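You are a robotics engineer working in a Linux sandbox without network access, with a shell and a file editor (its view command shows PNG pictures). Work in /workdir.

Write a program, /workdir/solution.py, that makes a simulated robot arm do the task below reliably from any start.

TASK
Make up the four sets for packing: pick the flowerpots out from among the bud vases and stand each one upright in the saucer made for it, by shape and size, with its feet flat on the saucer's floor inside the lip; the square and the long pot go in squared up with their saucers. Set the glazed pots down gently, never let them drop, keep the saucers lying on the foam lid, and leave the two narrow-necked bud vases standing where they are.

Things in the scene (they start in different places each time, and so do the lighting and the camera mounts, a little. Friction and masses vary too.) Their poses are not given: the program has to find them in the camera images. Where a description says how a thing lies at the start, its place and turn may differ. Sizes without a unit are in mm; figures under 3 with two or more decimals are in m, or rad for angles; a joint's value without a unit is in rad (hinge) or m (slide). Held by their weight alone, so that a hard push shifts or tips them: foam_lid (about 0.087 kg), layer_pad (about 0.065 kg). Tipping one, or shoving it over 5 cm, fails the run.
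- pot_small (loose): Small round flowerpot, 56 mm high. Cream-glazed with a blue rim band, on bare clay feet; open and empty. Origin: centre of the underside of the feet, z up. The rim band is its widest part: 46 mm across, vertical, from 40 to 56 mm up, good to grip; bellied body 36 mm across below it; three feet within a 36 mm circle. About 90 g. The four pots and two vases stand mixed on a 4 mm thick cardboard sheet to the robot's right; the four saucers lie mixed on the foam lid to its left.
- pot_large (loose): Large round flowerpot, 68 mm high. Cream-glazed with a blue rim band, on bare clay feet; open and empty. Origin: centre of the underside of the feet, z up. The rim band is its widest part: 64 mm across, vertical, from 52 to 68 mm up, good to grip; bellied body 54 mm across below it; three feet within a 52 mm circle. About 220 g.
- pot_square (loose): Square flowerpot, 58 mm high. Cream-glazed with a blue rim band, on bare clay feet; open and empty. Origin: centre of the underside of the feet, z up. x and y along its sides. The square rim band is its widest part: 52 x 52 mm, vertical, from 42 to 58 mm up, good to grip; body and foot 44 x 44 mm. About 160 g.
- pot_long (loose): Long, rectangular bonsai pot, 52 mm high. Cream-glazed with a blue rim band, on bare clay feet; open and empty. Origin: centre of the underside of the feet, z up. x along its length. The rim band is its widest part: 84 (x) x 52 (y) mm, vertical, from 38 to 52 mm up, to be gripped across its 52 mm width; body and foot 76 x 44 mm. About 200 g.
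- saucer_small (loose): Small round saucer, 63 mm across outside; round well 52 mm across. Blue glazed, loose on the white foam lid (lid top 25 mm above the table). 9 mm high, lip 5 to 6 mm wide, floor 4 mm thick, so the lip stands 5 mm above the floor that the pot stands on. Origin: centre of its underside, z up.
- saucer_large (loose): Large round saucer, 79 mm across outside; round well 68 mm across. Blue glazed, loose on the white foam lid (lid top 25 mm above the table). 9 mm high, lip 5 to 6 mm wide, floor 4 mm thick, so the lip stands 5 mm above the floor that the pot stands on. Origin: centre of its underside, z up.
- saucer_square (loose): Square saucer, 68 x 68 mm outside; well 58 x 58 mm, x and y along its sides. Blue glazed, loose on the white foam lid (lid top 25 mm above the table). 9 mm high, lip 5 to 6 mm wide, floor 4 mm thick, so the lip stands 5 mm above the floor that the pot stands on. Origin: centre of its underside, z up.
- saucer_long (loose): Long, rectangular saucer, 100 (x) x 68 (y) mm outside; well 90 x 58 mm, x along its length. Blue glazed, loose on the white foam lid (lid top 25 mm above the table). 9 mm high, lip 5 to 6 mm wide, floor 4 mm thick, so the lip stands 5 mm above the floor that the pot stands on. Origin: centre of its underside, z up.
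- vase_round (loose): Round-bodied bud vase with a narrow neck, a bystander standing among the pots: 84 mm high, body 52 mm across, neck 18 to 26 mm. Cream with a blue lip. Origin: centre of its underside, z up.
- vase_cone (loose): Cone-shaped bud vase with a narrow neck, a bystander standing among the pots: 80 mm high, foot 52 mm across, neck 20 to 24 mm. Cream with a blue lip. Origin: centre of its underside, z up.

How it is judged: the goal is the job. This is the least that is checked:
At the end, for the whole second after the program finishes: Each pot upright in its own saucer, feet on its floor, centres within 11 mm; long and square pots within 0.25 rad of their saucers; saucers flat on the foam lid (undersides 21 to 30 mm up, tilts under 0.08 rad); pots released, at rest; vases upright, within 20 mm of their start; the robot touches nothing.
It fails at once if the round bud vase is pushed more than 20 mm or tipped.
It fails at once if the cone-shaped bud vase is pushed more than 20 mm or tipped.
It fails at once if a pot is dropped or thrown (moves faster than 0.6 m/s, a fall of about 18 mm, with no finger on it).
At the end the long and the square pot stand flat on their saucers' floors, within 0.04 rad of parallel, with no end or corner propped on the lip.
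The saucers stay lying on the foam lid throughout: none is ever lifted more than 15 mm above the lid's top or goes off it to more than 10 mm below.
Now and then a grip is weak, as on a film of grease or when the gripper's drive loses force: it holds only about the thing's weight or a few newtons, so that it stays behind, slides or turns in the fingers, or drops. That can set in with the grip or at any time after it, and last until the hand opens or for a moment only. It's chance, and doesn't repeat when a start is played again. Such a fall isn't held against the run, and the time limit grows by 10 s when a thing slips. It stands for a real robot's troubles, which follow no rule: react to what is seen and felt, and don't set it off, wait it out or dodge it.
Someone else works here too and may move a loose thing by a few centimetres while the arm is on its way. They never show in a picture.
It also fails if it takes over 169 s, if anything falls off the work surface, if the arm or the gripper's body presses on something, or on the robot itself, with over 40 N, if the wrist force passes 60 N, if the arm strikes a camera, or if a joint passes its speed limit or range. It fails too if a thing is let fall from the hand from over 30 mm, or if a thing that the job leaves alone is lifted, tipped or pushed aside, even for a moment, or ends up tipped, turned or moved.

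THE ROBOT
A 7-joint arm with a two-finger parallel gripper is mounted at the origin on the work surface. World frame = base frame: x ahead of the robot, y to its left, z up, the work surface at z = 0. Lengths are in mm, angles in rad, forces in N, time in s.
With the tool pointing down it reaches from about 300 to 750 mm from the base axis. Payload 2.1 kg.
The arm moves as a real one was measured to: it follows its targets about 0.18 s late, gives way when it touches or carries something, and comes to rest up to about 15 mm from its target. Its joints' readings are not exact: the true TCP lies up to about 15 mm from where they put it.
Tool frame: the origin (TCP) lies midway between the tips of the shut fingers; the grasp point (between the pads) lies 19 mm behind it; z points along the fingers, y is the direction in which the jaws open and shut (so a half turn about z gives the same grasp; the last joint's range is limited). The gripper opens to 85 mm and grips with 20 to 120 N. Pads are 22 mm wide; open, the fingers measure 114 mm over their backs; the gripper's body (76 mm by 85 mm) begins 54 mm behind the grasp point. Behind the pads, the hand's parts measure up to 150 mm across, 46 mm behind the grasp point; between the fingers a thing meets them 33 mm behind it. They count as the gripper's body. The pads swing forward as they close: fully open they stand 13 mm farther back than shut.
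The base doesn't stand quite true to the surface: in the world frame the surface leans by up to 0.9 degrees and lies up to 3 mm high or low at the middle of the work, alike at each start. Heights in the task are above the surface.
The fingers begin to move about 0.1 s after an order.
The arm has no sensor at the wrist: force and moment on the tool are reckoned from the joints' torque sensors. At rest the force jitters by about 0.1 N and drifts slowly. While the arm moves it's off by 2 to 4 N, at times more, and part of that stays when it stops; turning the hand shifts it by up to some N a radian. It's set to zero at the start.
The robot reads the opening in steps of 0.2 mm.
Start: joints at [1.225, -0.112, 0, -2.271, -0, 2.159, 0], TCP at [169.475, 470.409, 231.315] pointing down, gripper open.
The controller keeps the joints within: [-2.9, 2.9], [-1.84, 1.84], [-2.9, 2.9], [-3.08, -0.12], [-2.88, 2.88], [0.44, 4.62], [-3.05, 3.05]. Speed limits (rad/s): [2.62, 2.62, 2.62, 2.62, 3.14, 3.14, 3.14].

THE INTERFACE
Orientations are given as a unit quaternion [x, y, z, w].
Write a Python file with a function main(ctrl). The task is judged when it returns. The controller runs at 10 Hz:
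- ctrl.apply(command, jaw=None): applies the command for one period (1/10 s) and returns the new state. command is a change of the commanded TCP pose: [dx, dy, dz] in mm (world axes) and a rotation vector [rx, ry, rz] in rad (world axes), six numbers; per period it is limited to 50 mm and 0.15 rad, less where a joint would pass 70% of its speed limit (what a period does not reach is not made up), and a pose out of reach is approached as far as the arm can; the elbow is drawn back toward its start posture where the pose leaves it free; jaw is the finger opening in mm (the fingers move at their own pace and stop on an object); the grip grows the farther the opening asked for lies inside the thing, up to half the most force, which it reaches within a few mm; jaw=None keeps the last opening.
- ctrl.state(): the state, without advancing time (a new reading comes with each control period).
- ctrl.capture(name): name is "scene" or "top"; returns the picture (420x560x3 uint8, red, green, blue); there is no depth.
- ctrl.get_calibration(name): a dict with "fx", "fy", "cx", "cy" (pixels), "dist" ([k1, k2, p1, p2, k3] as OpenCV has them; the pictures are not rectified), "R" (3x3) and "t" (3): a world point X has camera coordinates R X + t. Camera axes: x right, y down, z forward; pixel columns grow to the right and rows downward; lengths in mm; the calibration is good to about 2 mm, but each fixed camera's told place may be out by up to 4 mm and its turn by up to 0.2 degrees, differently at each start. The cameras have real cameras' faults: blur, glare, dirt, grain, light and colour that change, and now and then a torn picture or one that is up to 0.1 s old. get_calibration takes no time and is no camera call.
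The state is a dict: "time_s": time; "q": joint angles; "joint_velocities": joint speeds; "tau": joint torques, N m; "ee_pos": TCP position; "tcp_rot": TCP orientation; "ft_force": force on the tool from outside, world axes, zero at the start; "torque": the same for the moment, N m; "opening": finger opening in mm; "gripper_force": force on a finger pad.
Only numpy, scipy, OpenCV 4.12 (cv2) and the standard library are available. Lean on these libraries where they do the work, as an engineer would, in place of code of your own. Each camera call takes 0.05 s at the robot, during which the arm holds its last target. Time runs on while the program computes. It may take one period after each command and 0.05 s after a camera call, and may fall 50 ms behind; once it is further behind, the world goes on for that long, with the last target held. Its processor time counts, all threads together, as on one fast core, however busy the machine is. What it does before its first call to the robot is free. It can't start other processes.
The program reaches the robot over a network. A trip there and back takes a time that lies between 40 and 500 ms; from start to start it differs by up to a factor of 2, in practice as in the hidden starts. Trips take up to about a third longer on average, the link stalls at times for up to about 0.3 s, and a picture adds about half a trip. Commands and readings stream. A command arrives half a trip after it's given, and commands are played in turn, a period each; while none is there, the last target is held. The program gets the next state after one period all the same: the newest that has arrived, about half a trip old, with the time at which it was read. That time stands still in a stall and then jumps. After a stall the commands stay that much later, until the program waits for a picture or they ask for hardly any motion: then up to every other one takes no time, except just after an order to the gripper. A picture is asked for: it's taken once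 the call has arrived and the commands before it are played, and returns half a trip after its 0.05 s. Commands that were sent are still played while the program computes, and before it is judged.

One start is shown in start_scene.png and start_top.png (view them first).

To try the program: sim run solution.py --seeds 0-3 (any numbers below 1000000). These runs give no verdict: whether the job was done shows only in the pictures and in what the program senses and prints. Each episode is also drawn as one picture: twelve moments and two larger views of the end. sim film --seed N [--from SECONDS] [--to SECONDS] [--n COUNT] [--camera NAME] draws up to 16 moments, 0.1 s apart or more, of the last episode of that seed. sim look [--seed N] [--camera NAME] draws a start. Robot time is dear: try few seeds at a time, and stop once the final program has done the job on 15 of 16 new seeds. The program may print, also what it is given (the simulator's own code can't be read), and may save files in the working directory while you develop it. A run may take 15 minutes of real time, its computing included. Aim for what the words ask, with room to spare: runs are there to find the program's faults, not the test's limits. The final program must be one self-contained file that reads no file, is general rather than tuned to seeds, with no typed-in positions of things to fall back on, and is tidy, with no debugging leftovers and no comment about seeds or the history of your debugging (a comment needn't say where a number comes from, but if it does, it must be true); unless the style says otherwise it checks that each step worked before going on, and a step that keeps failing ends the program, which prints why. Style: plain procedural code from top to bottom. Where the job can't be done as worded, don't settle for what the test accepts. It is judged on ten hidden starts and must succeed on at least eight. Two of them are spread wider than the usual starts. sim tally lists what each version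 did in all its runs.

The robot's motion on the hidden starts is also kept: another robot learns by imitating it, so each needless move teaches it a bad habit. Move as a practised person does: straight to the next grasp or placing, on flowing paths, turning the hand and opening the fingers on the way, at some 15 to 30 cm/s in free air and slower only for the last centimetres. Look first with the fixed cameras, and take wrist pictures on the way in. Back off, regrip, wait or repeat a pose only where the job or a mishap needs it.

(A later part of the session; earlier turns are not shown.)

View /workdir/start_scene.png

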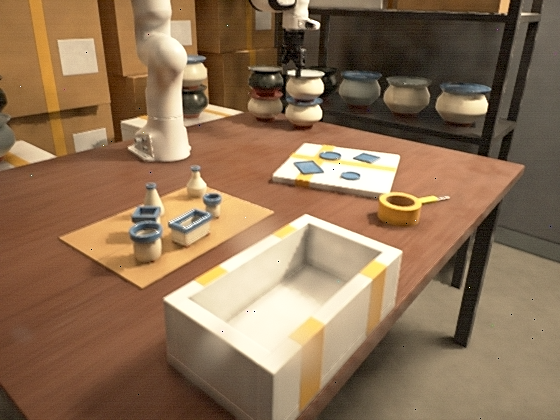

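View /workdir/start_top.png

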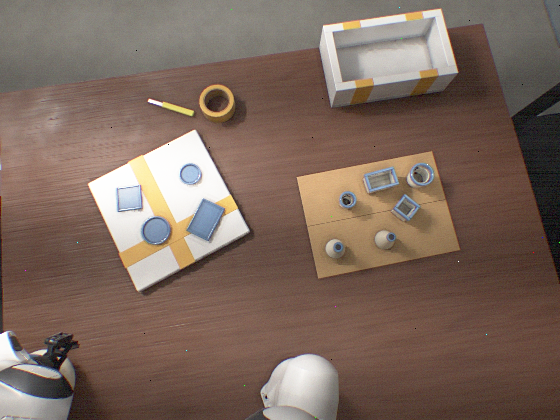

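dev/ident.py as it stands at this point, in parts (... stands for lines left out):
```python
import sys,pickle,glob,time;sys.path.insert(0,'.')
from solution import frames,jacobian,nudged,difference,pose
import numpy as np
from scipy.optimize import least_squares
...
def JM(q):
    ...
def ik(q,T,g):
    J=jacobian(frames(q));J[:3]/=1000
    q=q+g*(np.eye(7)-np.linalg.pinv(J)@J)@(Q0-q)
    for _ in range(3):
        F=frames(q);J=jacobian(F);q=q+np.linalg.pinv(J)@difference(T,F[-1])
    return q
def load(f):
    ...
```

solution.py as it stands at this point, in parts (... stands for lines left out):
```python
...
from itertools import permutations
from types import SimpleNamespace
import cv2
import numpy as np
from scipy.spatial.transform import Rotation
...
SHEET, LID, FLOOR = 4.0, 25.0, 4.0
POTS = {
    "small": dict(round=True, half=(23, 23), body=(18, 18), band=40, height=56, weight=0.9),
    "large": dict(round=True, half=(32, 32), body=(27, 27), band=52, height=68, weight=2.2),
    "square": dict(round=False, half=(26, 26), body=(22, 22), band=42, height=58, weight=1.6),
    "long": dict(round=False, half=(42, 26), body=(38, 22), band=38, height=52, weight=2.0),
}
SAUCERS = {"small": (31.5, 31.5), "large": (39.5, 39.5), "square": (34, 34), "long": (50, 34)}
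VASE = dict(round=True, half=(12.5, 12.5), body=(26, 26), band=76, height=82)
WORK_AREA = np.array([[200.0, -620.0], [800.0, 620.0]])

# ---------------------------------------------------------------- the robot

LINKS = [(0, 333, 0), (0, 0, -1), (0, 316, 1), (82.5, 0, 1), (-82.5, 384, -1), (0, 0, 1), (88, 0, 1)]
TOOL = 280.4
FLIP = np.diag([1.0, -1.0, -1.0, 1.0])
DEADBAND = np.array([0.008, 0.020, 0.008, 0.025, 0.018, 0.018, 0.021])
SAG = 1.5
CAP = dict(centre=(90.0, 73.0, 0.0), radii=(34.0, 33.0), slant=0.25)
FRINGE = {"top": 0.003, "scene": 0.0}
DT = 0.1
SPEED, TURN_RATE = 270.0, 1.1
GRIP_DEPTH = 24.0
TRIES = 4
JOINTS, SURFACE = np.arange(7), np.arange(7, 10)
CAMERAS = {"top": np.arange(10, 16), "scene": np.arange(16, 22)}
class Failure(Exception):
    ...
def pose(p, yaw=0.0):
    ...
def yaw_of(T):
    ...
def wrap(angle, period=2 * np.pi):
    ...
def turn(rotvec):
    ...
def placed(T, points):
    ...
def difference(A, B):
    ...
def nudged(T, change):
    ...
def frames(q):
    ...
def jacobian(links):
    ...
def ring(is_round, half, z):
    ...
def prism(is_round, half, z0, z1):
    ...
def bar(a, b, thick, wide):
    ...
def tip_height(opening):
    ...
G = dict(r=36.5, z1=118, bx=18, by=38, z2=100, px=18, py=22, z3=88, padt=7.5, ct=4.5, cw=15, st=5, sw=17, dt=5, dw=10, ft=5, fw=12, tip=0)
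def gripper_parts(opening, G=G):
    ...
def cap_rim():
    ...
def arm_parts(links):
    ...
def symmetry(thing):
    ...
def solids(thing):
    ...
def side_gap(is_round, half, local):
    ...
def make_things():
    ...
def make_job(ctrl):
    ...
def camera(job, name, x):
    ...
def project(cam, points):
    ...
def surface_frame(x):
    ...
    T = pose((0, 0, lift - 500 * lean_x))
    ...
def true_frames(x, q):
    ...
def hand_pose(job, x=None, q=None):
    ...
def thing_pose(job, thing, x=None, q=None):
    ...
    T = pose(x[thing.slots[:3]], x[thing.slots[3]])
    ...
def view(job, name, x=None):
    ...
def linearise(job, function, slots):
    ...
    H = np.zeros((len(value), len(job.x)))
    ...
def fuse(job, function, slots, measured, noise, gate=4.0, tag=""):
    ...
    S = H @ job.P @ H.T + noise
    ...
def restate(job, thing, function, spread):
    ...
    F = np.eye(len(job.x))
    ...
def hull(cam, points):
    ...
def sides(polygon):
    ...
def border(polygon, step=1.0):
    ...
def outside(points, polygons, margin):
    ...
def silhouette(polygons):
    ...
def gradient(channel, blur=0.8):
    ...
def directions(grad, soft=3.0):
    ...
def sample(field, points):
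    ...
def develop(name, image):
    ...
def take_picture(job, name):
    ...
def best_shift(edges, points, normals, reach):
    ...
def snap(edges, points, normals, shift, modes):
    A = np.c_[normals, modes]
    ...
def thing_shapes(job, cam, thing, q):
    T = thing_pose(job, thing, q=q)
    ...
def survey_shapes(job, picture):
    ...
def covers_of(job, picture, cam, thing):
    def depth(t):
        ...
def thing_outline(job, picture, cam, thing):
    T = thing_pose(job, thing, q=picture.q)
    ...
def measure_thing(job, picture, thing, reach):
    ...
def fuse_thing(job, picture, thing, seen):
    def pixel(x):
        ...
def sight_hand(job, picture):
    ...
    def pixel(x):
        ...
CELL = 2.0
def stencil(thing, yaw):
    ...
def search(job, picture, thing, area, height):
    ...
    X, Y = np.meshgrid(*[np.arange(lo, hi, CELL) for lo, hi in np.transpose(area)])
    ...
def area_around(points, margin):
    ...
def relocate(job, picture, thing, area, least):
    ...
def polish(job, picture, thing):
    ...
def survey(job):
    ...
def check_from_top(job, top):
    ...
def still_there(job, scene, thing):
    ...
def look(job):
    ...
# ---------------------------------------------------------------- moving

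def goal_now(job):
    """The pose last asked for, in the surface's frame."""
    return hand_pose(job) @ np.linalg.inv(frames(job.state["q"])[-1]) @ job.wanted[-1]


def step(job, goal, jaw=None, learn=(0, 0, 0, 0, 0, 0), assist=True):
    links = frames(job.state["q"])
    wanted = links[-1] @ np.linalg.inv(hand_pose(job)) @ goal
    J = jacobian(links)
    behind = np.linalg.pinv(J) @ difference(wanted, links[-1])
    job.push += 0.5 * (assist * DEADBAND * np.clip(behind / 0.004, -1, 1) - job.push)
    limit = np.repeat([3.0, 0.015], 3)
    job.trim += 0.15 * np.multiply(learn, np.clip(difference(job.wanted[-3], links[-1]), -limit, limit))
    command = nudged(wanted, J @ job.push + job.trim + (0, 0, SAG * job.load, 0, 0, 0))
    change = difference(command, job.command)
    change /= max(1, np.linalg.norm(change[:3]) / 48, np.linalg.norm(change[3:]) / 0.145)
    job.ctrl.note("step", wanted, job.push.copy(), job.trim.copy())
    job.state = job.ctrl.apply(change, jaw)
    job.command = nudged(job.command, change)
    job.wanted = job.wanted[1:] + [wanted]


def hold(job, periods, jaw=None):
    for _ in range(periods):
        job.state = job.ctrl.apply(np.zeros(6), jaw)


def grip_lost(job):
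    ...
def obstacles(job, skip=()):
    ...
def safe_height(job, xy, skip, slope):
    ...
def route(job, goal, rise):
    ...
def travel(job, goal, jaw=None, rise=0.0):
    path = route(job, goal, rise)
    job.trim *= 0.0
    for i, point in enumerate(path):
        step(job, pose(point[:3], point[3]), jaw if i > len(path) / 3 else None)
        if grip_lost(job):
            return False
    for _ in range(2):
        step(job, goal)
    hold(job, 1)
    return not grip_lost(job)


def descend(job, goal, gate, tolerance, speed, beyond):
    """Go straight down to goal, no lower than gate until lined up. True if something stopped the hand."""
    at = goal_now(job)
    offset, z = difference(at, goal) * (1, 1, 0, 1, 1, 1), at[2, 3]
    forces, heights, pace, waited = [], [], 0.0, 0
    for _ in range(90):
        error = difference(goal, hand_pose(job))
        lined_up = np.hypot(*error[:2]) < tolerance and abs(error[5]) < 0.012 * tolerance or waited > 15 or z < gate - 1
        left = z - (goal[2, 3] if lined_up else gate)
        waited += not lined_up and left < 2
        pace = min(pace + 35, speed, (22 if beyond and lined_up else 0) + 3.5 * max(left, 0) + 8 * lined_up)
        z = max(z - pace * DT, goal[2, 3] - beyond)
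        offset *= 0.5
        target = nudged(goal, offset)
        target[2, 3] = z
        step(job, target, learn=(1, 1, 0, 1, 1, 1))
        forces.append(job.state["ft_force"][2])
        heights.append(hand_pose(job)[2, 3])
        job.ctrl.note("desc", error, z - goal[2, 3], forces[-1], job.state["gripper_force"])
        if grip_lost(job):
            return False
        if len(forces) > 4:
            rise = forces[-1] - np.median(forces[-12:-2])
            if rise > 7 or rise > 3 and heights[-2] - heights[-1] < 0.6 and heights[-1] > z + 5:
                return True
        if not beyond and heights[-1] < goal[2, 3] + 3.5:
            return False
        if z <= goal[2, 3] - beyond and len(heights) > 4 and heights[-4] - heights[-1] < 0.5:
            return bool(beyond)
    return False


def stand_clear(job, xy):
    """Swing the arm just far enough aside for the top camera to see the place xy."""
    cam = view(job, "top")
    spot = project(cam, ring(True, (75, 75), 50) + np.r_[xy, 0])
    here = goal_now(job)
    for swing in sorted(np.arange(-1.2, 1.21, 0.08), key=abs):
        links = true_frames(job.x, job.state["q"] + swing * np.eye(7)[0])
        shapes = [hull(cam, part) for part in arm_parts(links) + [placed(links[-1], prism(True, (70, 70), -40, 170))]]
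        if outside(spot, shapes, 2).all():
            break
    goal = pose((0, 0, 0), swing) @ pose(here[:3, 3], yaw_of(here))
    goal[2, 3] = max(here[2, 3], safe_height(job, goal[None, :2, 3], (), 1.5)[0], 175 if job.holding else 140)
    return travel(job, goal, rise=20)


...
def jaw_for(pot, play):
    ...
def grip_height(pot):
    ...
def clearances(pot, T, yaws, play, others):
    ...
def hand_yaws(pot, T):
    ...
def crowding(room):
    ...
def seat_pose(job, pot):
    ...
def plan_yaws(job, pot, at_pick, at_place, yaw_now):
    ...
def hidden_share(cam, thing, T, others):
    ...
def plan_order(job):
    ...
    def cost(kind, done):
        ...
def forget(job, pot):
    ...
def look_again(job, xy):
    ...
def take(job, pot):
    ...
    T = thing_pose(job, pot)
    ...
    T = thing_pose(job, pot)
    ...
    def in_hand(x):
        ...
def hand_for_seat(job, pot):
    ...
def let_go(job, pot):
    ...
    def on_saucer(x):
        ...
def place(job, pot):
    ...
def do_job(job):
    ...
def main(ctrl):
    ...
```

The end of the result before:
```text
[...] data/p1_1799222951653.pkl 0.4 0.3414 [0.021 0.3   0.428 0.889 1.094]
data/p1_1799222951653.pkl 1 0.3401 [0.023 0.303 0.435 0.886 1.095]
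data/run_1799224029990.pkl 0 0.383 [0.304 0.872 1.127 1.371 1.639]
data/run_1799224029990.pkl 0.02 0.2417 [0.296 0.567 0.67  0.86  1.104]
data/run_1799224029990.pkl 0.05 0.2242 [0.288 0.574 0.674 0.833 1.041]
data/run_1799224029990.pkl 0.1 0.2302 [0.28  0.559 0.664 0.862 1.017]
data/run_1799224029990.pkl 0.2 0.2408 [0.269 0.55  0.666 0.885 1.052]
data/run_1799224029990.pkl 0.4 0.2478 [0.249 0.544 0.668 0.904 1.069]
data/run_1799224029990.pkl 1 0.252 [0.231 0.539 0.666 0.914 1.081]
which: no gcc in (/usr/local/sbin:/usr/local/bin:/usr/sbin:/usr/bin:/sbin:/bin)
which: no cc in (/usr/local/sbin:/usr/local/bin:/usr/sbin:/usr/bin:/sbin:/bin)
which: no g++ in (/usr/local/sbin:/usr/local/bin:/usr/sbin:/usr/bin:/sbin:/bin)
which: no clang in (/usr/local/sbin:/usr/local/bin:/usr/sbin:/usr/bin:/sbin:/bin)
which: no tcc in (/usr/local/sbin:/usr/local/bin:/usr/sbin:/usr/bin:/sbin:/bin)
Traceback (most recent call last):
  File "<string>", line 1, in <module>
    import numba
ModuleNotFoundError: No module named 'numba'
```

```bash
cd /workdir; cat > dev/id2.py <<'E'
import sys;sys.path.insert(0,'dev')
from ident import *
def ik2(q,T,g,w):
    J=jacobian(frames(q));J[:3]/=1000
    q=q+g*(np.eye(7)-np.linalg.pinv(J)@J)@(w*(Q0-q))
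    for _ in range(2):
        F=frames(q);J=jacobian(F);q=q+np.linalg.pinv(J)@difference(T,F[-1])
    return q
DS=[load(f) for f in glob.glob('data/p1*')+sorted(glob.glob('data/run_*'))[:1]]
NS=[[ (lambda n:n*np.sign(n[0]))(np.linalg.svd(jacobian(frames(s['q'])))[2][-1]) for T,s in D] for D in DS]
def res(p):
    E=[]
    for D,N in zip(DS,NS):
        q=Q0.copy();qs=[]
        for T,s in D[:330]: q=ik2(q,T,1,np.array([p[0],0,p[1],0,p[2],0,p[3]]));qs.append(q)
        E+=[N[i]@(qs[i-3]-D[i][1]['q']) for i in range(3,len(qs))]
    return np.array(E)
r=least_squares(res,[0,.1,0,0],max_nfev=15);print(r.x,r.fun.std());print(r.fun[::4])
E
python3 dev/id2.py
```

```text
[-0.     0.065  0.066 -0.002] 0.012843936841529109
[-0.001 -0.007 -0.005 -0.006 -0.001  0.004 -0.009 -0.012 -0.011 -0.009 -0.009 -0.011 -0.013 -0.016 -0.014 -0.005  0.006  0.017  0.008  0.002  0.008 -0.003 -0.    -0.014 -0.015 -0.009  0.005  0.008
 -0.007 -0.01  -0.01   0.008  0.009  0.009  0.013  0.015  0.005  0.03   0.008  0.006  0.005  0.005  0.004  0.002 -0.001  0.009  0.002  0.003  0.006  0.01   0.009  0.017  0.011  0.01   0.019 -0.007
 -0.009 -0.004 -0.003 -0.015 -0.032 -0.017 -0.011  0.043 -0.003 -0.01  -0.015 -0.014 -0.005 -0.012  0.01   0.011  0.008  0.    -0.009 -0.013 -0.013  0.003  0.007  0.013  0.02   0.027  0.022  0.023
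  0.02   0.008 -0.001 -0.013 -0.026 -0.038 -0.041 -0.05   0.009 -0.003  0.003  0.002  0.007  0.022  0.021  0.019  0.008  0.003 -0.004  0.005 -0.007 -0.008 -0.008 -0.008 -0.004 -0.01  -0.007  0.002
  0.003 -0.006  0.003  0.006  0.004 -0.    -0.02  -0.015 -0.017 -0.007 -0.001  0.003  0.012  0.009  0.008 -0.001 -0.002  0.004 -0.008 -0.008 -0.012 -0.014 -0.015 -0.011 -0.001]
```

```bash
cd /workdir; cat > dev/id3.py <<'E'
import sys;sys.path.insert(0,'dev')
from ident import *
W=np.array([0,0,.065,0,.065,0,0])
def ik2(q,T):
    J=jacobian(frames(q));J[:3]/=1000
    q=q+(np.eye(7)-np.linalg.pinv(J)@J)@(W*(Q0-q))
    for _ in range(2):
        F=frames(q);J=jacobian(F);q=q+np.linalg.pinv(J)@difference(T,F[-1])
    return q
H=.02
def prep(f):
    D=load(f);q=Q0.copy();qc=[]
    for T,s in D: q=ik2(q,T);qc.append(q)
    t=np.array([s['time_s'] for T,s in D]);Q=np.array([s['q'] for T,s in D])
    u=t-.1*np.arange(len(t));br=[0]+[i for i in range(1,len(t)) if u[i]-u[max(0,i-4):i].max()>.2]+[len(t)]
    th=np.concatenate([np.median(u[a:b])+.1*np.arange(a,b) for a,b in zip(br,br[1:])])
    ts=np.arange(t[0]-.1,t[-1],H);Qi=np.array([np.interp(ts,t,c) for c in Q.T]).T
    JMs=[JM(q) for q in Qi]
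    w=np.array([0 if s['gripper_force']<20 else {61:2.2,44:.9,51:2.,52:1.6}.get(int(s['opening']+.6) if s['opening']>51.3 and s['opening']<53 else int(round(s['opening'])),2) for T,s in D])
    z=np.array([s['ee_pos'][2] for T,s in D])
    bad=np.array([abs(s['ft_force'][2])>4.5 for T,s in D])|((w>0)&(z<62))
    bad=np.convolve(bad,np.r_[np.zeros(7),np.ones(10)],'same')>0
    return dict(t=t,th=th,Q=Q,qc=np.array(qc),ts=ts,JM=JMs,w=np.interp(ts,t,w),ok=~bad,Js=np.array([jacobian(frames(q)) for q in Q]))
P0=np.r_[[40,30,50,25,35,25,10],[4,6,5,5,3,2,1],400,15,37,2,[1.137]*4,.763,.44,.248,.195,.074,1]
def advance(P,q,v,qc,J,M,w,fr):
    A=J[:3].T@J[:3];B=J[3:].T@J[3:];I=np.eye(7)
    K=P[:,:7,None]*I+P[:,14,None,None]*A+P[:,15,None,None]*B
    Dm=P[:,7:14,None]*I+P[:,16,None,None]*A+P[:,17,None,None]*B
    Mm=P[:,27,None,None]*M+np.c_[P[:,[25]*4],P[:,[26]*3]][:,:,None]*I
    S=Mm/H+Dm*.5+K*H*.25
    b=np.einsum('pij,pj->pi',Mm/H-Dm*.5-K*H*.25,v)+np.einsum('pij,pj->pi',K,qc-q)-J[2]*w
    vn=v.copy();f=P[:,18:25]
    for it in range(8):
        Sn=S+(f/np.sqrt(vn**2+.002**2))[:,:,None]*I if it else S+(f/np.sqrt(vn**2+.02**2))[:,:,None]*I
        vn=np.linalg.solve(Sn,b[...,None])[...,0]
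    return q+H*(v+vn)/2,vn
def simulate(d,P,lag):
    n=len(P);q=np.tile(d['Q'][0],(n,1));v=np.zeros((n,7));out=[]
    tt=np.c_[d['th']-.1,np.minimum(d['th'],np.r_[d['th'][1:]-.1001,1e9])].ravel();tt=np.maximum.accumulate(tt)
    cc=np.stack([np.r_[[Q0],d['qc'][:-1]],d['qc']],1).reshape(-1,7)
    C=np.array([[np.interp(d['ts']+H/2-l,tt,c) for c in cc.T] for l in lag]).transpose(2,0,1)
    for k,(J,M) in enumerate(d['JM']):
        out.append(q);q,v=advance(P,q,v,C[k],J,M,d['w'][k],0)
    out=np.array(out);x=np.clip((d['t']-d['ts'][0])/H,0,len(out)-1.001);i=x.astype(int);a=(x-i)[:,None,None]
    e=out[i]*(1-a)+out[i+1]*a-d['Q'][:,None]
    return (np.einsum('tij,tpj->pti',d['Js'],e)*[1,1,1,250,250,250])[:,d['ok']].reshape(n,-1)
if __name__=='__main__':
    DS=[prep(f) for f in glob.glob('data/p1*')+sorted(glob.glob('data/run_*'))]
    def batch(X):
        P=P0*np.exp(X[:,:28])
        return np.hstack([simulate(d,P,.1+X[:,28+i]*.1) for i,d in enumerate(DS)]+[X[:,:28]*4])
    def jac(x):
        R=batch(np.r_[[x],x+.02*np.eye(len(x))]);return ((R[1:]-R[0])/.02).T
    x=np.zeros(28+len(DS));print(batch(x[None]).std())
    r=least_squares(lambda x:batch(x[None])[0],x,jac,loss='soft_l1',f_scale=1.,max_nfev=14)
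    P=P0*np.exp(r.x[:28]);print(P[:7],P[7:14],P[14:18],P[18:25],P[25:],.1+.1*r.x[28:],sep='\n')
    print(r.fun[:-28].reshape(-1,6).std(0),np.median(abs(r.fun[:-28].reshape(-1,6)),0));np.save('data/P.npy',P)
E
time OMP_NUM_THREADS=1 python3 dev/id3.py
```

```text
11.84675673483149
[243.507  41.579 302.448  31.085 127.537  50.681   6.046]
[42.58   8.992 53.463  9.361 17.061  6.377  1.007]
[249.499  14.567  15.15    2.293]
[0.882 0.887 0.39  1.4   3.798 0.944 0.479]
[0.248 0.079 0.714]
[0.13  0.219]
[ 2.748 10.221  2.375  1.15   0.85   1.561] [1.156 1.6   1.227 0.804 0.512 1.206]

real	0m40.557s
user	0m39.668s
sys	0m0.239s
```

```bash
cd /workdir; cat > dev/id4.py <<'E'
import sys;sys.path.insert(0,'dev')
from id3 import *
d=prep(sorted(glob.glob('data/run_*'))[0]);ok=d['ok'].copy();d['ok'][:]=True
e=simulate(d,P0[None],[.12])[0].reshape(-1,6)
for i in range(0,len(e),5): print('%.2f %.2f'%(d['t'][i],d['th'][i]),ok[i],d['w'][int((d['t'][i]-d['ts'][0])/H)-1],e[i].round(1),((d['qc'][i]-d['Q'][i])*1000).round())
E
python3 dev/id4.py
```

```text
1.15 1.15 True 0.0 [-0. -0. -0. -0.  0. -0.] [ -2. -12.  -4. -18.  11.  13.  -9.]
1.63 1.65 True 0.0 [  7.3 -12.1  -4.5  -2.4   1.  -11.1] [ -86. -125.  -54. -174.  -24.   67.   57.]
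2.15 2.15 True 0.0 [ 27.8 -42.4  -7.4  -2.8  -2.9 -24.1] [-156. -131.  -79. -185.  -67.   81.   57.]
2.65 2.65 True 0.0 [ 24.2 -40.1  -7.2  -1.5  -2.4 -24.5] [-180.  -16.  -84.  -72.  -54.   81.   23.]
3.13 3.15 True 0.0 [ 19.7 -39.6  -9.2  -0.8  -2.3 -25.3] [-160.  173.  -81.   88.   21.   82.  -40.]
3.66 3.65 True 0.0 [ 31.8 -33.3   1.6   6.1  -3.9 -21.2] [-146.  252.  -36.  230.  195.   -4. -107.]
4.15 4.15 True 0.0 [ 25.3 -37.   -9.6   0.9  -3.7 -17.6] [-143.  226.   44.  200.  121.    3.  -46.]
4.65 4.65 True 0.0 [ 3.8  6.  -2.2  4.1 -1.2  4.8] [-54.  18.  63.  28.   5. -23. -11.]
5.72 5.72 True 0.0 [ 3.8 -2.   1.2  0.3 -3.6  0.4] [-37.  32.  37.  31. -11.  23.  11.]
6.21 6.22 True 0.0 [-0.6 -2.2 -4.3 -0.9  0.1 -0.6] [-32.  57.  33.   7. -20.  31.  29.]
6.72 6.72 True 0.0 [ 2.2 -3.5  2.2 -3.2 -1.9 -1.1] [-21. -22.  17.  10. -42.  15.  13.]
7.22 7.22 False 2.0 [-3.9  1.5  0.7  1.1  3.4 -1.2] [-31. -29.  29. -28.   4. -30. -11.]
7.72 7.72 False 2.0 [-4.3  2.5  5.  -0.7  3.2 -1. ] [  45. -113.   12.  -57.  -58.  -59.  107.]
8.19 8.22 False 2.0 [-4.7 21.3  5.3  0.1  2.2 -2.3] [132. -61.  37. -51. -54.  16. 209.]
8.72 8.72 False 2.0 [-3.1 17.9  3.4 -0.7 -1.6 -3.3] [113.  11.  22.  65. -36. -39. 171.]
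9.22 9.22 True 2.0 [ 0.5 20.   2.7  0.1 -1.9 -3. ] [119. 117.   9. 185. -35. -84. 159.]
9.72 9.72 True 2.0 [ 2.4 21.8  4.3  0.7 -2.9 -2.7] [ 110.  152.   -4.  263.  -30. -120.  126.]
10.22 10.22 True 2.0 [ 6.4  4.2  1.2 -1.3 -2.9 -2.5] [ 22.  43. -29.  82. -15. -43.  30.]
11.22 11.23 True 2.0 [ 2.7  1.9  1.5 -0.3 -2.  -1.3] [ 25.  42. -18.  48.  -2.  24.  22.]
11.74 11.73 True 2.0 [ 5.3  3.4  0.5  2.5 -3.4 -1.7] [ 15.  32. -19.  42.  13.   0.  10.]
12.23 12.23 True 2.0 [ -0.5   3.7 -12.4   2.7   1.7  -3.4] [11. 52. -9. 17. 34. 23. -5.]
12.72 12.73 False 2.0 [-11.6   4.5 -26.8   0.2   8.7  -2.1] [ 19.   4. -22.  -2.  22.   5. -12.]
13.23 13.23 False 0.4302862419203761 [ 1.   1.2 -5.9  3.   2.  -2. ] [ 18.  -1. -23.  -0.  22.   1. -15.]
13.73 13.73 False 0.0 [-1.2  4.1 -0.2  3.8  3.8  0.3] [  1. -35.  -3.  40.  45. -64. -39.]
14.24 14.23 True 0.0 [-11.1 -24.8  20.7  -6.6   8.    5.2] [ -69. -239.  -20. -316.   46.   62. -128.]
14.71 14.73 True 0.0 [ -1.9 -81.8   2.3  -0.2   2.    4.3] [-150. -315.  -47. -487.   52.  186. -241.]
15.22 15.23 True 0.0 [-14.5 -79.5   3.5  -0.2   2.4   5.9] [-156. -248.  -76. -344.   34.  110. -279.]
15.73 15.73 True 0.0 [-13.2 -79.6   3.4   2.    1.7   4.8] [-177. -158. -107. -193.    5.   53. -310.]
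16.23 16.23 True 0.0 [-11.1 -81.7   2.1  -1.5  -1.6   9.8] [-198.  -43. -114.  -53.  -31.   34. -342.]
16.72 16.73 True 0.0 [-18.1 -69.4  -1.6  -1.   -4.2   8.4] [-171.  113.  -44.   70.   80.   39. -296.]
17.23 17.23 True 0.0 [ 13.5 -14.5   3.5  -2.1  -6.2   3.6] [-72.  53.  59.  64.  36.   3. -54.]
18.43 18.43 True 0.0 [-3.7  5.8 -5.4  3.3  2.   5.6] [-37.  40.  38. -20.  45.  41. -65.]
18.93 18.93 False 0.0 [  0.2   0.9 -13.7   0.8  -1.5   3.9] [-27.  46.  29.  24.  39.  52. -40.]
19.43 19.43 False 0.0 [1.7 2.2 7.6 1.9 2.3 4. ] [  18. -119.   36.  -28.  -56. -125.   43.]
19.93 19.93 False 0.0 [-0.1 20.5  6.4  1.5  2.6  8.1] [ 93. -76.  74. -22. -32. -61.  37.]
20.42 20.43 True 0.0 [ 4.7  4.5  8.9 -2.7 -3.4  3.8] [ 34. -19.  -2.  52. -35. -38.  21.]
21.48 21.49 True 0.0 [-2.7 -2.5  1.5 -1.8  1.2 -0.5] [  2.  22. -33. -32. -25.  17. -12.]
22.00 21.99 True 0.0 [ -5.  -15.9   0.   -2.   -0.7   3.1] [ -75.  -17.  -86.  -56.   -4.   65. -134.]
22.46 22.49 True 0.0 [-18.  -34.3  -7.6  -1.2   1.3  -0.1] [ -91.   90.  -63.   -6.   34.   67. -144.]
22.99 22.99 True 0.0 [10.6 -4.7  8.1 -2.  -8.2  3.8] [-20.   4.  16.  38.  32.   7. -43.]
24.05 24.04 True 0.0 [-4.8  6.  -5.2  3.7  2.2  4.7] [-22.  33.  18. -24.  43.  33. -63.]
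24.55 24.54 True 0.0 [ 7.1 -6.2  6.4 -1.8 -6.7  2.3] [-24. -24.  15.  27.  34.  18. -45.]
25.04 25.04 True 0.0 [-6.4  7.3 -2.7  5.   4.7  4.9] [-12.  -6.  14. -38.   5. -31. -34.]
25.54 25.54 True 0.0 [-0.8 -5.8  2.3 -0.2 -3.2  1.3] [-18.  -1.   0.  30.  -7.  30. -11.]
26.04 26.04 True 0.0 [ 0.4  0.   1.6  0.3 -0.7  5.2] [ -7.  61.  22. -26.   6.  41. -26.]
26.54 26.54 True 0.0 [-4.7 -1.8 -4.2  1.   0.9  3.1] [-29.  12.   5.  10.  28.  28. -42.]
27.03 27.04 False 2.2 [ 7.5 -1.8  8.  -1.7 -4.5  5.6] [  1. -32.  18. -13.   5. -29. -26.]
27.53 27.54 False 2.2 [-5.8 -0.4  1.7  1.3  3.4 -0.1] [  -2. -113.  -12.  -29.  -31.  -94.   34.]
28.04 28.04 False 2.2 [ 2.3 15.  13.9  1.1  2.4 -0.9] [  88. -136.   80.  -17.  -14. -116.  176.]
28.54 28.54 False 2.2 [ 6.3 21.8  6.3 -1.8 -1.1 -4.5] [ 95.  21.  74.  95.   2. -37. 211.]
29.04 29.04 True 2.2 [11.2 23.3 -0.9 -0.9 -3.3 -2.4] [113. 175.  40. 169. -87.  -1. 214.]
29.54 29.54 True 2.2 [11.2 24.9 -1.5  0.4 -3.6 -2.9] [134. 198.  -2. 247. -69. -86. 178.]
30.05 30.04 True 2.2 [ 9.8 17.3 -0.4 -0.7 -2.2 -2.4] [ 79. 115. -42. 175. -30. -72.  71.]
31.06 31.05 True 2.2 [ 1.4  0.5  0.4 -0.4 -0.7 -1.4] [ 4. 12.  3. 31. 12. -0.  9.]
31.55 31.55 True 2.2 [-0.4  4.  -3.3  2.3  1.1 -3.4] [ 19.  22. -26.  -5.  10.  25.  -6.]
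32.05 32.05 False 2.2 [ 3.  -1.   2.2  1.9 -0.6  4.3] [ 10. -37.  -6. -17.  22. -10. -42.]
32.56 32.55 False 2.2 [-3.6  0.9 -0.3  2.   4.1  3.3] [  4. -13. -15. -18.  35. -17. -39.]
33.06 33.05 True 2.2 [ 2.8  0.4  0.8  3.3 -1.1  4.7] [ 19. -14.  -7.  12.  12.  29. -31.]
33.55 33.55 True 2.2 [-3.1  3.9 -4.7  2.7  2.7  0.2] [  3.  40. -17. -18.  26.   7.   7.]
34.06 34.05 False 2.2 [ -5.8  -8.2 -24.9  -2.4   6.5  -1.9] [11.  3. -4. -3.  9.  2. -6.]
34.56 34.55 False 0.0 [-1.1  1.6 -2.1  1.4 -0.3  0.2] [ 26.   4. -19.  32.  -5. -35.  13.]
35.03 35.05 True 0.0 [ 0.2 -0.1 14.5  1.2  1.  -1. ] [ -36. -108.   -5.  -74.   32.  -70.  -48.]
35.56 35.55 True 0.0 [ -7.  -20.8  -0.9   0.9   2.7   3.9] [-106. -142.  -22. -223.   48.   99. -155.]
36.05 36.05 True 0.0 [ -9.5 -20.   -0.7   1.9   1.9   4.5] [-112.  -96.  -32. -150.   40.   67. -173.]
36.53 36.55 True 0.0 [ -7.3 -19.7  -0.3   2.3   0.9   4.5] [-129.  -34.  -35.  -61.   44.   38. -196.]
37.04 37.05 True 0.0 [ -8.2 -19.8  -0.6   2.2  -0.4   4.3] [-137.   79.  -17.   67.   55.   13. -192.]
37.55 37.55 True 0.0 [ -3.1 -22.7   0.8   1.   -2.    3.7] [-121.  115.    7.  152.   45.  -68. -142.]
38.02 38.05 True 0.0 [ 2.9  0.3 -0.   2.9 -2.4  4.6] [-37.  24.  46.  39.  21. -26. -41.]
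39.07 39.07 True 0.0 [ 0.8 -0.7 -1.7  1.7 -1.6  3.7] [-41.  71.  36.  -8.  24.  66. -49.]
39.56 39.57 True 0.0 [ 1.  -0.5 -2.7  0.7 -2.5  3.5] [-34. -14.  29.  15.  16.  38. -44.]
40.08 40.07 False 1.6 [-2.7 -1.3  2.   0.5  1.6  5.2] [-15. -14.   9. -25. -29. -36.  -4.]
40.57 40.57 False 1.6 [-3.5 -0.   1.1  0.3  2.2 -1.5] [ -7. -88.  11. -27. -37. -64.  42.]
41.08 41.07 False 1.6 [-6.1 14.6 10.3  4.2  3.5 -2.6] [  73. -200.   39. -184.  -45.   -3.  140.]
41.56 41.57 False 1.6 [-7.7 19.4  3.  -0.   2.7 -4. ] [  86. -177.   59. -182.  -27.   28.  182.]
42.02 42.07 True 1.6 [-6.5 18.6  1.4 -1.4  1.8 -4. ] [ 115. -110.   82. -118.   35.   34.  213.]
42.58 42.57 True 1.6 [-4.5 54.  -2.   1.9 -0.3 -4.7] [145.  -7. 102. -25.  31.  42. 257.]
43.08 43.07 True 1.6 [-9.6 51.  -6.   3.1 -2.2 -6.4] [146. 158.  67. 145. -75.  15. 288.]
43.36 43.57 True 1.6 [10.  52.9  4.4 -0.1 -9.  -0.6] [ 265.  310.   22.  356. -186.  -84.  411.]
44.08 44.07 True 1.6 [-5.9 46.8 -4.4  0.4  0.3 -2.6] [142. 148. -58. 181. -53. -62. 127.]
45.24 45.23 True 1.6 [-0.   1.3  1.4 -0.3 -0.8 -1.2] [ 5.  9.  4. 15. 10.  2. 17.]
45.73 45.73 True 1.6 [-3.9  2.2 -4.9  0.6  1.7 -2.8] [ 22.  16. -27. -21.   9.  39.   6.]
46.23 46.23 True 1.6 [ 2.7  7.   7.6  6.5 -1.2  1.1] [ 12. -35.  -6.  22.  44. -11. -41.]
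46.74 46.73 True 1.6 [-10.2  -4.4  -6.3  -4.3   6.8   5.6] [ 19.  28. -17. -23.   8. -27. -46.]
47.23 47.23 False 1.6 [ 4.3  1.  -0.4  4.   0.2  1.8] [ 19.   1. -16.  -1.  12.   1. -12.]
47.73 47.73 False 0.0 [-2.9  1.  -0.6  1.3  2.6  3.7] [  2. -33.  -1. -57.  29.  61. -25.]
48.22 48.23 True 0.0 [-2.5  0.5  7.   2.2  2.   3.6] [ -19. -119.   -7.  -73.   43.  -57.  -71.]
48.73 48.73 True 0.0 [  2.1 -24.8   3.   -2.    3.1   4.4] [-119. -144.  -40. -193.   54.   70. -202.]
49.24 49.23 True 0.0 [  0.1 -23.9   1.2   1.3   1.9   5.9] [-119.  -98.  -47. -123.   34.   44. -209.]
49.74 49.73 True 0.0 [  1.7 -23.    1.8   2.    1.    5.8] [-129.  -29.  -49.  -31.   37.   17. -224.]
50.20 50.23 True 0.0 [  4.3 -22.4   4.8   2.6  -3.7   5.6] [-150.  101.  -32.  131.   60.  -43. -242.]
50.73 50.73 True 0.0 [  5.6 -26.2   0.    1.6  -2.5   4.9] [-163.  179.   12.  211.   83.  -64. -216.]
51.24 51.23 True 0.0 [  5.2 -17.1  -1.5   2.4  -2.6   4.6] [-93.  99.  57. 131.  36. -47. -89.]
52.29 52.28 True 0.0 [ 0.3 -0.4  0.8  2.3 -1.2  3.8] [-23.  13.  13.  19.   1.  -3. -37.]
52.79 52.78 True 0.0 [-0.6 -2.6 -3.1  0.3 -0.3  4.3] [-38.  46.  38.  -9.  -6.  54. -32.]
53.27 53.28 True 0.0 [-0.6 -2.9 -1.9 -1.8 -0.4  6.3] [-22.  -6.  16.   1. -40.  38. -25.]
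53.77 53.78 False 0.9 [ 0.2 -1.1  3.7  0.5 -0.6 -1.1] [-32. -19.  31.   2.  10. -34.  24.]
54.29 54.28 False 0.9 [-3.2  3.2  1.7  1.6  3.6 -0.7] [ 17. -90.   6. -69. -45. -41.  54.]
54.78 54.78 False 0.9 [-5.  21.6  7.8  2.3  2.8 -2.5] [ 112. -171.   35. -180.  -51.   28.  177.]
55.26 55.28 False 0.9 [-6.2 39.6  8.2 -0.3  1.9 -3. ] [ 130. -133.   63. -136.  -43.   19.  234.]
55.78 55.78 True 0.9 [-6.9 39.6  2.4 -1.1  1.  -4. ] [135. -40.  62. -38. -39.  12. 241.]
56.29 56.28 True 0.9 [-7.7 38.8  5.  -0.7 -2.9 -3.7] [141.  72.  42. 119. -46. -56. 227.]
56.78 56.78 True 0.9 [-0.7 37.6 -1.7 -0.1 -1.9 -2.8] [118. 149.  -8. 155. -57. -17. 159.]
57.29 57.28 True 0.9 [ 8.1  0.3 -1.6  0.9 -4.2 -3.1] [ 31.  25. -42.  28. -14.  19.  24.]
58.33 58.33 True 0.9 [-5.1 -1.9 -5.4 -1.9  3.2 -1.9] [ 22.  29. -24. -24.   7.  28.  16.]
58.82 58.83 True 0.9 [ 4.   8.3  1.6  5.6 -4.  -3. ] [ 16. -26.  -8.  24.  37.  29. -12.]
59.32 59.33 True 0.9 [-7.7 -6.  -3.7 -3.3  6.9  2.4] [ 19.  23. -26. -34.   3. -35. -39.]
59.82 59.83 False 0.9 [-4.1  3.5 -7.3  2.   2.   5.1] [ 15.   3. -20.  -0.  16.   3. -10.]
60.32 60.33 False 0.0 [-1.7  1.7 -4.7  2.8  1.9  2. ] [  0. -36.   0. -51.  45.  52. -35.]
60.81 60.83 True 0.0 [-7.7  0.8  9.   0.   5.   4.8] [  44. -111.   26.  -41.   21.  -97.  -36.]
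61.33 61.33 True 0.0 [-36.9  33.5  10.8   1.    4.7  22.8] [109. -54.  71. -13. -19. -55.  16.]
61.83 61.83 True 0.0 [-6.4 10.7 10.1  1.5 -4.2  5.2] [ 27. -13.   0.  46. -27. -24.  21.]
```

```bash
cd /workdir; cat > dev/id5.py <<'E'
import sys;sys.path.insert(0,'dev')
from id3 import *
DS=[prep(f) for f in glob.glob('data/p1*')+sorted(glob.glob('data/run_*'))[:1]]
LAGS=np.array([.08,.12,.16,.2,.25,.3,.4])
P=P0.copy()
for d in DS: d['ok0']=d['ok'].copy();d['th0']=d['th'].copy();d['lag']=np.full(len(d['t']),.12)
for rnd in range(2):
  for d in DS:
    d['ok'][:]=True;d['th']=d['th0']
    e=np.linalg.norm(simulate(d,np.tile(P,(len(LAGS),1)),LAGS).reshape(len(LAGS),-1,6),axis=2)
    sp=np.linalg.norm(np.gradient(d['Q'],axis=0),axis=1)*10
    c=np.minimum(e,15)*d['ok0'];n=c.shape[1]
    br=np.r_[False,np.diff(d['th0'])>.2]
    acc=c[:,0].copy();bk=[]
    for i in range(1,n):
        pen=(1-np.eye(len(LAGS)))*(0 if br[i] else 12)+(LAGS[None]*0 if not br[i] else 40*np.abs(LAGS-.12)[:,None])
        m=acc[None]+pen;bk.append(m.argmin(1));acc=m.min(1)+c[:,i]
    k=[acc.argmin()]
    for b in bk[::-1]: k.append(b[k[-1]])
    lag=LAGS[k[::-1]];d['th']=d['th0']+np.r_[lag[3:],lag[-3:]]-.12
    ch=np.convolve(np.r_[0,np.diff(lag)!=0]*~br,np.ones(7),'same')>0
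    d['ok']=d['ok0']&~ch;d['wt']=np.repeat((1/(1+sp/.4))[d['ok']],6)
  def batch(X):
    P=P0*np.exp(X[:,:28])
    return np.hstack([simulate(d,P,.12+X[:,28+i]*.1)*d['wt'] for i,d in enumerate(DS)]+[X[:,:28]*5])
  def jac(x):
    R=batch(np.r_[[x],x+.02*np.eye(len(x))]);return ((R[1:]-R[0])/.02).T
  r=least_squares(lambda x:batch(x[None])[0],np.r_[np.log(P/P0),0,0],jac,loss='soft_l1',f_scale=.7,max_nfev=12)
  P=P0*np.exp(r.x[:28]);print(P[:7],P[7:14],P[14:18],P[18:25],P[25:],.12+.1*r.x[28:],sep='\n')
  print(r.fun[:-28].reshape(-1,6).std(0),np.median(abs(r.fun[:-28].reshape(-1,6)),0));np.save('data/P.npy',P)
E
time OMP_NUM_THREADS=1 python3 dev/id5.py
```

```text
[ 87.128  41.446 228.347  25.351  63.938  41.287   7.654]
[13.969  8.24  30.113  6.773  8.423  4.52   1.071]
[242.186  13.655  20.385   1.756]
[0.679 0.974 1.239 1.3   1.952 0.878 0.532]
[0.209 0.072 0.951]
[0.098 0.101]
[0.691 0.949 0.763 0.533 0.388 0.704] [0.474 0.593 0.571 0.363 0.215 0.664]
[118.744  44.569 172.567  27.13   66.553  43.189   6.385]
[18.887  8.828 21.187  7.149  8.798  4.556  0.941]
[249.795  11.731  18.964   1.723]
[0.926 1.012 1.024 1.394 1.992 0.893 0.451]
[0.208 0.078 0.939]
[0.114 0.119]
[0.773 1.059 0.734 0.533 0.428 0.644] [0.532 0.597 0.473 0.368 0.221 0.579]

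real	1m0.139s
user	0m59.554s
sys	0m0.252s
```

```bash
cd /workdir; python3 - <<'E'
s=open('solution.py').read()
a=s.index('def step(job');b=s.index('def hold(job')
s=s[:a]+'''def step(job, goal, jaw=None):
    q = job.state["q"]
    links = frames(q)
    wanted = links[-1] @ np.linalg.inv(hand_pose(job)) @ goal
    J = jacobian(links)
    inverse = np.linalg.pinv(J)
    motion = difference(wanted, job.wanted[-1])
    travel = inverse @ motion - (np.eye(7) - inverse @ J) @ (ELBOW_PULL * q)
    job.push += (DEADBAND * np.sign(travel) - job.push) * np.minimum(np.abs(travel) / K['rev'], K['rate'])
    command = nudged(wanted, J @ job.push + K['lead'] * motion + np.multiply(SAG, job.load))
    change = difference(command, job.command)
    change /= max(1, np.linalg.norm(change[:3]) / 48, np.linalg.norm(change[3:]) / 0.145)
    job.ctrl.note("step", wanted, job.push.copy())
    job.state = job.ctrl.apply(change, jaw)
    job.command = nudged(job.command, change)
    job.wanted = job.wanted[1:] + [wanted]


def start_from_rest(job):
    links = frames(job.state["q"])
    job.wanted = [links[-1]] * len(job.wanted)
    job.push = np.linalg.pinv(jacobian(links)) @ (difference(job.command, links[-1]) - np.multiply(SAG, job.load))


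'''+s[b:]
a=s.index('def descend(job');b=s.index('def stand_clear')
s=s[:a]+'''def ease(u):
    u = np.clip(u, 0, 1)
    return u * u * (3 - 2 * u)


def descend(job, goal, feel):
    """Line up with goal and go down to it. True if something stopped the hand."""
    start_from_rest(job)
    offset = difference(hand_pose(job), goal)
    drop, offset[2] = offset[2], 0
    aside = max(np.hypot(*offset[:2]), 150 * np.abs(offset[3:]).max())
    lining, wait = 3 + aside / 3, max(aside - 4, 0) / 3
    periods = 4 + drop / 10
    trim, forces, heights, z, stalled = np.zeros(6), [], [], drop, 0
    for i in range(1, 70):
        error = difference(job.wanted[-K['delay']], frames(job.state["q"])[-1]) if i > K['from'] else np.zeros(6)
        error[2] = 0
        miss = difference(goal, hand_pose(job))
        trim += K['ki'] * (miss * (1, 1, 0, 1, 1, 1) if i > lining + K['from'] else 0)
        if not feel:
            z = drop * (1 - ease((i - wait) / periods))
        elif z > 10.5:
            z = 10 + (drop - 10) * (1 - ease((i - wait) / periods)) - 0.3 * i * 0
        elif z > 7.5 and np.hypot(*miss[:2]) > K['gate'] and stalled < 12:
            stalled += 1
        else:
            z = max(z - 2.2, -12)
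        target = nudged(goal, offset * (1 - ease(i / lining)) + trim)
        target[2, 3] = goal[2, 3] + z
        step(job, target)
        forces.append(job.state["ft_force"][2])
        heights.append(hand_pose(job)[2, 3] - goal[2, 3])
        job.ctrl.note("desc", difference(goal, hand_pose(job)), z, forces[-1], job.state["gripper_force"])
        if grip_lost(job):
            return False
        if len(forces) > 4:
            rise = forces[-1] - np.median(forces[-12:-2])
            if rise > 7 or feel and rise > 3 and heights[-2] - heights[-1] < 0.8 and heights[-1] > z + 4:
                return True
        if not feel and i >= wait + periods + 1 and heights[-1] < 12:
            return False
        if z <= -12 and heights[-4] - heights[-1] < 0.5:
            return True
    return False


'''+s[b:]
s=s.replace('''    job.trim *= 0.0
''','').replace('''    for _ in range(2):
        step(job, goal)
    hold(job, 1)
''','''    for _ in range(3):
        step(job, goal)
''').replace("SAG = 1.5\n","SAG = (0, 0, 2.5, 0, 0, 0)\nELBOW_PULL = np.array([0, 0, 0.065, 0, 0.065, 0, 0])\nK = dict(rev=0.002, rate=0.7, lead=0.5, ki=0.1, delay=4, gate=2.5)\nK['from']=4\n")
open('solution.py','w').write(s)
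E
cat > dev/csim.py <<'E'
import sys;sys.path.insert(0,'dev')
from id3 import *
import solution as S
from types import SimpleNamespace as NS
PF=np.load('data/P.npy')
class Arm:
    def __init__(s,P,q,lag):
        s.P=P[None];s.q=q[None].copy();s.v=np.zeros((1,7));s.qc=q.copy();s.T=frames(q)[-1];s.w=0;s.lag=lag;s.hist=[q.copy()]*20;s.floor=-1e9;s.t=0;s.desc=[]
    def st(s):
        q=s.hist[-1-s.lag];z=frames(q)[-1][2,3]
        return dict(q=q,ft_force=np.array([0,0,10.*(z<s.floor)]),opening=50,gripper_force=0,ee_pos=frames(q)[-1][:3,3])
    state=st
    def get_calibration(s,n): return None
    def note(s,*a): pass
    def apply(s,c,jaw=None):
        s.T=nudged(s.T,c);old=s.qc;s.qc=ik2(s.qc,s.T);J,M=JM(s.q[0]);s.t+=.1
        for k in range(5):
            s.q,s.v=advance(s.P,s.q,s.v,(old+(k+.5)/5*(s.qc-old))[None],J,M,s.w,0);s.hist.append(s.q[0].copy())
        s.desc.append(frames(s.q[0])[-1])
        return s.st()
def trial(seed,verbose=False):
    r=np.random.default_rng(seed);feel=seed%2;sg=1 if feel else -1
    a=r.uniform(.6,1);P=PF**a*P0**(1-a);P[18:25]*=r.uniform(.9,1.1,7)
    A=pose((r.uniform(380,620),-sg*r.uniform(50,350),50),r.uniform(-1.2,1.2));B=pose((r.uniform(380,620),sg*r.uniform(50,400),95),r.uniform(-1.2,1.2))
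    q=Q0.copy()
    T0=frames(q)[-1]
    for u in np.linspace(0,1,40): q=ik2(q,nudged(T0,u*difference(A,T0)))
    for _ in range(30): q=ik2(q,A)
    arm=Arm(P,q,int(r.integers(4,9)));job=S.make_job(arm)
    for t in job.things:t.lost=True
    arm.w=job.load=r.uniform(.9,2.2)*feel
    S.travel(job,B,rise=50)
    n=len(arm.desc)
    for _ in range(7): job.state=arm.apply(np.zeros(6))
    settle=np.linalg.norm(arm.desc[n+1][:3,3]-arm.desc[n+4][:3,3])
    e0=difference(B,arm.desc[-1])
    goal=nudged(B,np.r_[r.normal(0,2,2),-30 if feel else -45,0,0,0]);arm.floor=goal[2,3] if feel else -1e9
    arm.desc=[];t0=arm.t;S.descend(job,goal,feel);dur=arm.t-t0
    if not feel:
        for _ in range(3): arm.apply(np.zeros(6))
    E=np.array([difference(goal,T) for T in arm.desc])
    if verbose: print(e0);print(E.round(3))
    eg=E[np.argmax(E[:,2]>(-5 if feel else -24))];ef=E[np.argmax(E[:,2]>0)] if feel else E[-1]
    return np.r_[np.hypot(*e0[:2]),e0[2],settle,np.hypot(*eg[:2]),np.hypot(*ef[:2]),ef[2],np.hypot(*ef[3:5])*100,ef[5]*100,dur]
def ev(cfg):
    S.K.update(cfg[0]);S.DEADBAND=np.array(cfg[1])/1000
    R=np.array([trial(i) for i in range(24)]);return np.sqrt((R[0::2]**2).mean(0)),np.sqrt((R[1::2]**2).mean(0)),R[1::2,1].mean()
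if __name__=='__main__':
    from multiprocessing import Pool
    K=dict(S.K);b=[8,20,8,25,18,18,21]
    C=[({**K,**k},bb) for k,bb in [({},b),({},[0]*7),({},[4,20,4,25,18,18,24]),({},[8,23,8,29,22,20,26]),({},[6,16,6,22,15,15,24]),(dict(lead=0),b),(dict(lead=1),b),(dict(lead=1.5),b),(dict(ki=0),b),(dict(ki=.2),b),(dict(rev=.005),b),(dict(rev=.0007),b),(dict(rate=1),b),(dict(rate=.4),b)]]
    print('hover xy,z,settle | gate xy | final xy z tilt yaw | dur')
    for c,r in zip(C,Pool(4).map(ev,C)): print({k:v for k,v in c[0].items() if v!=K[k]},c[1],'\n   ',r[0].round(1),r[1].round(1),r[2].round(1))
E
time OMP_NUM_THREADS=1 python3 dev/csim.py
```

```text
hover xy,z,settle | gate xy | final xy z tilt yaw | dur
{} [8, 20, 8, 25, 18, 18, 21] 
    [ 5.2  4.5  0.6 10.   9.1  4.7  2.1  0.3  1.1] [ 2.6  3.3  0.8 12.5 12.7  2.9  3.6  0.5  1. ] -2.8
{} [0, 0, 0, 0, 0, 0, 0] 
    [4.6 1.3 0.4 5.4 4.  2.  0.7 1.1 1.1] [4.7 1.5 0.3 1.1 0.8 1.4 0.4 0.6 2.4] -1.0
{} [4, 20, 4, 25, 18, 18, 24] 
    [5.2 4.7 0.6 9.9 8.9 4.6 2.  0.2 1.1] [ 2.4  3.3  0.7 12.6 12.6  2.5  3.6  0.7  1. ] -2.8
{} [8, 23, 8, 29, 22, 20, 26] 
    [ 6.4  5.7  0.7 11.5 13.4  4.1  2.9  0.4  1.1] [ 3.5  3.7  1.  15.2 15.   3.9  4.1  0.6  1.1] -3.1
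{} [6, 16, 6, 22, 15, 15, 24] 
    [4.1 3.7 0.5 7.9 5.2 6.1 1.3 0.2 1.1] [ 2.   3.2  0.7 11.   9.9  2.3  3.   0.6  1.4] -2.7
{'lead': 0} [8, 20, 8, 25, 18, 18, 21] 
    [5.  4.5 0.6 9.9 7.1 4.7 1.8 0.3 1.1] [ 2.   3.3  0.7 12.6 11.6  2.4  3.3  0.4  1.4] -2.9
{'lead': 1} [8, 20, 8, 25, 18, 18, 21] 
    [ 5.3  4.6  0.7 10.  11.1  4.7  2.3  0.4  1.1] [ 3.   3.3  1.2 12.9 13.2  3.2  3.7  0.5  1. ] -2.6
{'lead': 1.5} [8, 20, 8, 25, 18, 18, 21] 
    [ 5.8  4.7  1.  11.  13.3  3.3  2.8  0.4  1.1] [ 3.   3.   1.3 13.1 13.9  3.5  3.8  0.4  0.7] -2.2
{'ki': 0} [8, 20, 8, 25, 18, 18, 21] 
    [ 5.2  4.5  0.6 10.  13.1 15.8  3.4  0.6  1.1] [ 2.6  3.3  0.8 12.5 13.2  3.   3.8  0.5  1.1] -2.8
{'ki': 0.2} [8, 20, 8, 25, 18, 18, 21] 
    [ 5.2  4.5  0.6 10.  15.   2.1  3.6  0.4  1.1] [ 2.6  3.3  0.8 12.5 12.2  9.3  3.6  0.5  1.1] -2.8
{'rev': 0.005} [8, 20, 8, 25, 18, 18, 21] 
    [ 3.1  2.   0.5  7.8  5.9 12.6  1.4  0.4  1. ] [ 1.4  2.1  0.6 10.4 10.3  1.9  3.   0.2  1.1] -1.5
{'rev': 0.0007} [8, 20, 8, 25, 18, 18, 21] 
    [ 7.2  7.6  0.6 10.6 11.6  1.6  2.6  0.5  1.2] [ 5.5  7.5  0.9 13.3 12.4  9.2  3.6  0.6  1.2] -6.2
{'rate': 1} [8, 20, 8, 25, 18, 18, 21] 
    [ 5.3  4.6  0.5 10.2  9.6  3.8  2.2  0.3  1.1] [ 2.8  3.3  0.8 12.5 12.2  9.2  3.5  0.6  1. ] -2.8
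{'rate': 0.4} [8, 20, 8, 25, 18, 18, 21] 
    [4.5 3.7 0.6 8.4 4.4 8.7 1.1 0.4 1.1] [ 2.2  3.1  0.7 11.1 11.3  2.4  3.3  0.4  1.1] -2.8

real	0m22.237s
user	1m11.297s
sys	0m0.259s
```

```bash
cd /workdir; python3 - <<'E'
s=open('solution.py').read()
s=s.replace('''    job.push += (DEADBAND * np.sign(travel) - job.push) * np.minimum(np.abs(travel) / K['rev'], K['rate'])
    command = nudged(wanted, J @ job.push + K['lead'] * motion + np.multiply(SAG, job.load))
''','''    job.push += (FRICTION * np.sign(travel) - job.push) * np.minimum(np.abs(travel) / K['rev'], K['rate'])
    give = np.linalg.solve(stiffness(J), job.push + job.load * J[2] / 1000)
    command = nudged(wanted, J @ give + K['lead'] * motion)
''').replace('''    job.push = np.linalg.pinv(jacobian(links)) @ (difference(job.command, links[-1]) - np.multiply(SAG, job.load))
''','''    J = jacobian(links)
    job.push = stiffness(J) @ np.linalg.pinv(J) @ difference(job.command, links[-1]) - job.load * J[2] / 1000
''').replace('''def step(job''','''def stiffness(J):
    return np.diag(JOINT_STIFFNESS) + J.T @ np.diag(TOOL_STIFFNESS) @ J


def step(job''').replace("SAG = (0, 0, 2.5, 0, 0, 0)\n","JOINT_STIFFNESS = (100, 44, 140, 27, 62, 42, 6.5)\nTOOL_STIFFNESS = (260e-6,) * 3 + (12,) * 3\n").replace("DEADBAND = np.array([0.008, 0.020, 0.008, 0.025, 0.018, 0.018, 0.021])","FRICTION = np.array([0.95, 1.0, 1.0, 1.35, 1.8, 0.85, 0.43])")
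open('solution.py','w').write(s)
s=open('dev/csim.py').read()
s=s.replace("S.DEADBAND=np.array(cfg[1])/1000","S.FRICTION=np.array([0.95, 1.0, 1.0, 1.35, 1.8, 0.85, 0.43])*cfg[1]").replace("b=[8,20,8,25,18,18,21]","b=.9").replace("({},[0]*7),({},[4,20,4,25,18,18,24]),({},[8,23,8,29,22,20,26]),({},[6,16,6,22,15,15,24])","({},0),({},1),({},.7),({},.5)").replace("r.uniform(.6,1)","r.uniform(.75,1.1)")
open('dev/csim.py','w').write(s)
E
time OMP_NUM_THREADS=1 python3 dev/csim.py
```

```text
hover xy,z,settle | gate xy | final xy z tilt yaw | dur
{} 0.9 
    [1.  0.6 0.4 1.3 1.6 3.3 0.3 0.2 1. ] [0.8 0.5 1.2 0.8 0.6 1.  0.1 0.1 1.4] 0.0
{} 0 
    [4.9 1.1 0.4 5.7 4.2 2.  0.8 1.3 1.1] [4.2 0.9 0.3 1.5 1.1 1.1 0.4 0.7 2.3] -0.1
{} 1 
    [1.  0.5 0.4 1.4 1.8 3.8 0.3 0.2 1. ] [1.  0.5 1.4 0.8 0.7 1.5 0.1 0.2 1.4] 0.1
{} 0.7 
    [1.5 0.5 0.3 1.7 1.6 2.2 0.4 0.3 1. ] [1.1 0.6 0.7 0.5 0.4 1.6 0.1 0.2 1.6] -0.1
{} 0.5 
    [2.3 0.5 0.3 2.5 2.2 1.1 0.5 0.5 1. ] [2.  0.8 0.4 0.9 0.7 1.3 0.2 0.4 1.7] -0.3
{'lead': 0} 0.9 
    [1.2 0.4 0.3 1.4 1.6 2.4 0.3 0.2 1. ] [1.  0.4 0.8 0.6 0.6 1.7 0.1 0.1 1.5] -0.1
{'lead': 1} 0.9 
    [1.  0.7 0.6 1.4 1.8 4.9 0.3 0.2 1. ] [0.9 0.7 1.4 0.8 0.6 2.1 0.1 0.2 1.4] 0.2
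{'lead': 1.5} 0.9 
    [2.  0.9 0.8 1.5 1.8 6.5 0.3 0.2 1. ] [1.7 0.9 1.5 1.  0.6 0.7 0.1 0.2 1.3] 0.5
{'ki': 0} 0.9 
    [1.  0.6 0.4 1.3 1.7 3.3 0.3 0.2 1. ] [0.8 0.5 1.2 0.9 0.9 0.9 0.1 0.2 1.4] 0.0
{'ki': 0.2} 0.9 
    [1.  0.6 0.4 1.3 1.5 3.1 0.3 0.2 1. ] [0.8 0.5 1.2 0.7 0.3 1.  0.1 0.1 1.4] 0.0
{'rev': 0.005} 0.9 
    [1.2 0.8 0.4 1.4 1.2 3.3 0.3 0.3 1. ] [1.  0.5 0.7 0.8 0.6 0.9 0.1 0.2 1.4] 0.1
{'rev': 0.0007} 0.9 
    [1.  0.6 0.4 1.4 1.4 2.9 0.3 0.2 1. ] [0.9 0.6 1.1 0.7 0.6 1.  0.1 0.1 1.5] -0.2
{'rate': 1} 0.9 
    [1.  0.6 0.3 1.3 1.7 3.2 0.3 0.2 1. ] [0.8 0.5 1.2 0.8 0.7 1.  0.1 0.1 1.4] 0.1
{'rate': 0.4} 0.9 
    [1.2 0.6 0.4 1.4 1.2 3.3 0.3 0.3 1. ] [0.8 0.6 1.  0.6 0.5 1.  0.1 0.2 1.5] -0.1

real	0m21.297s
user	1m10.777s
sys	0m0.196s
```

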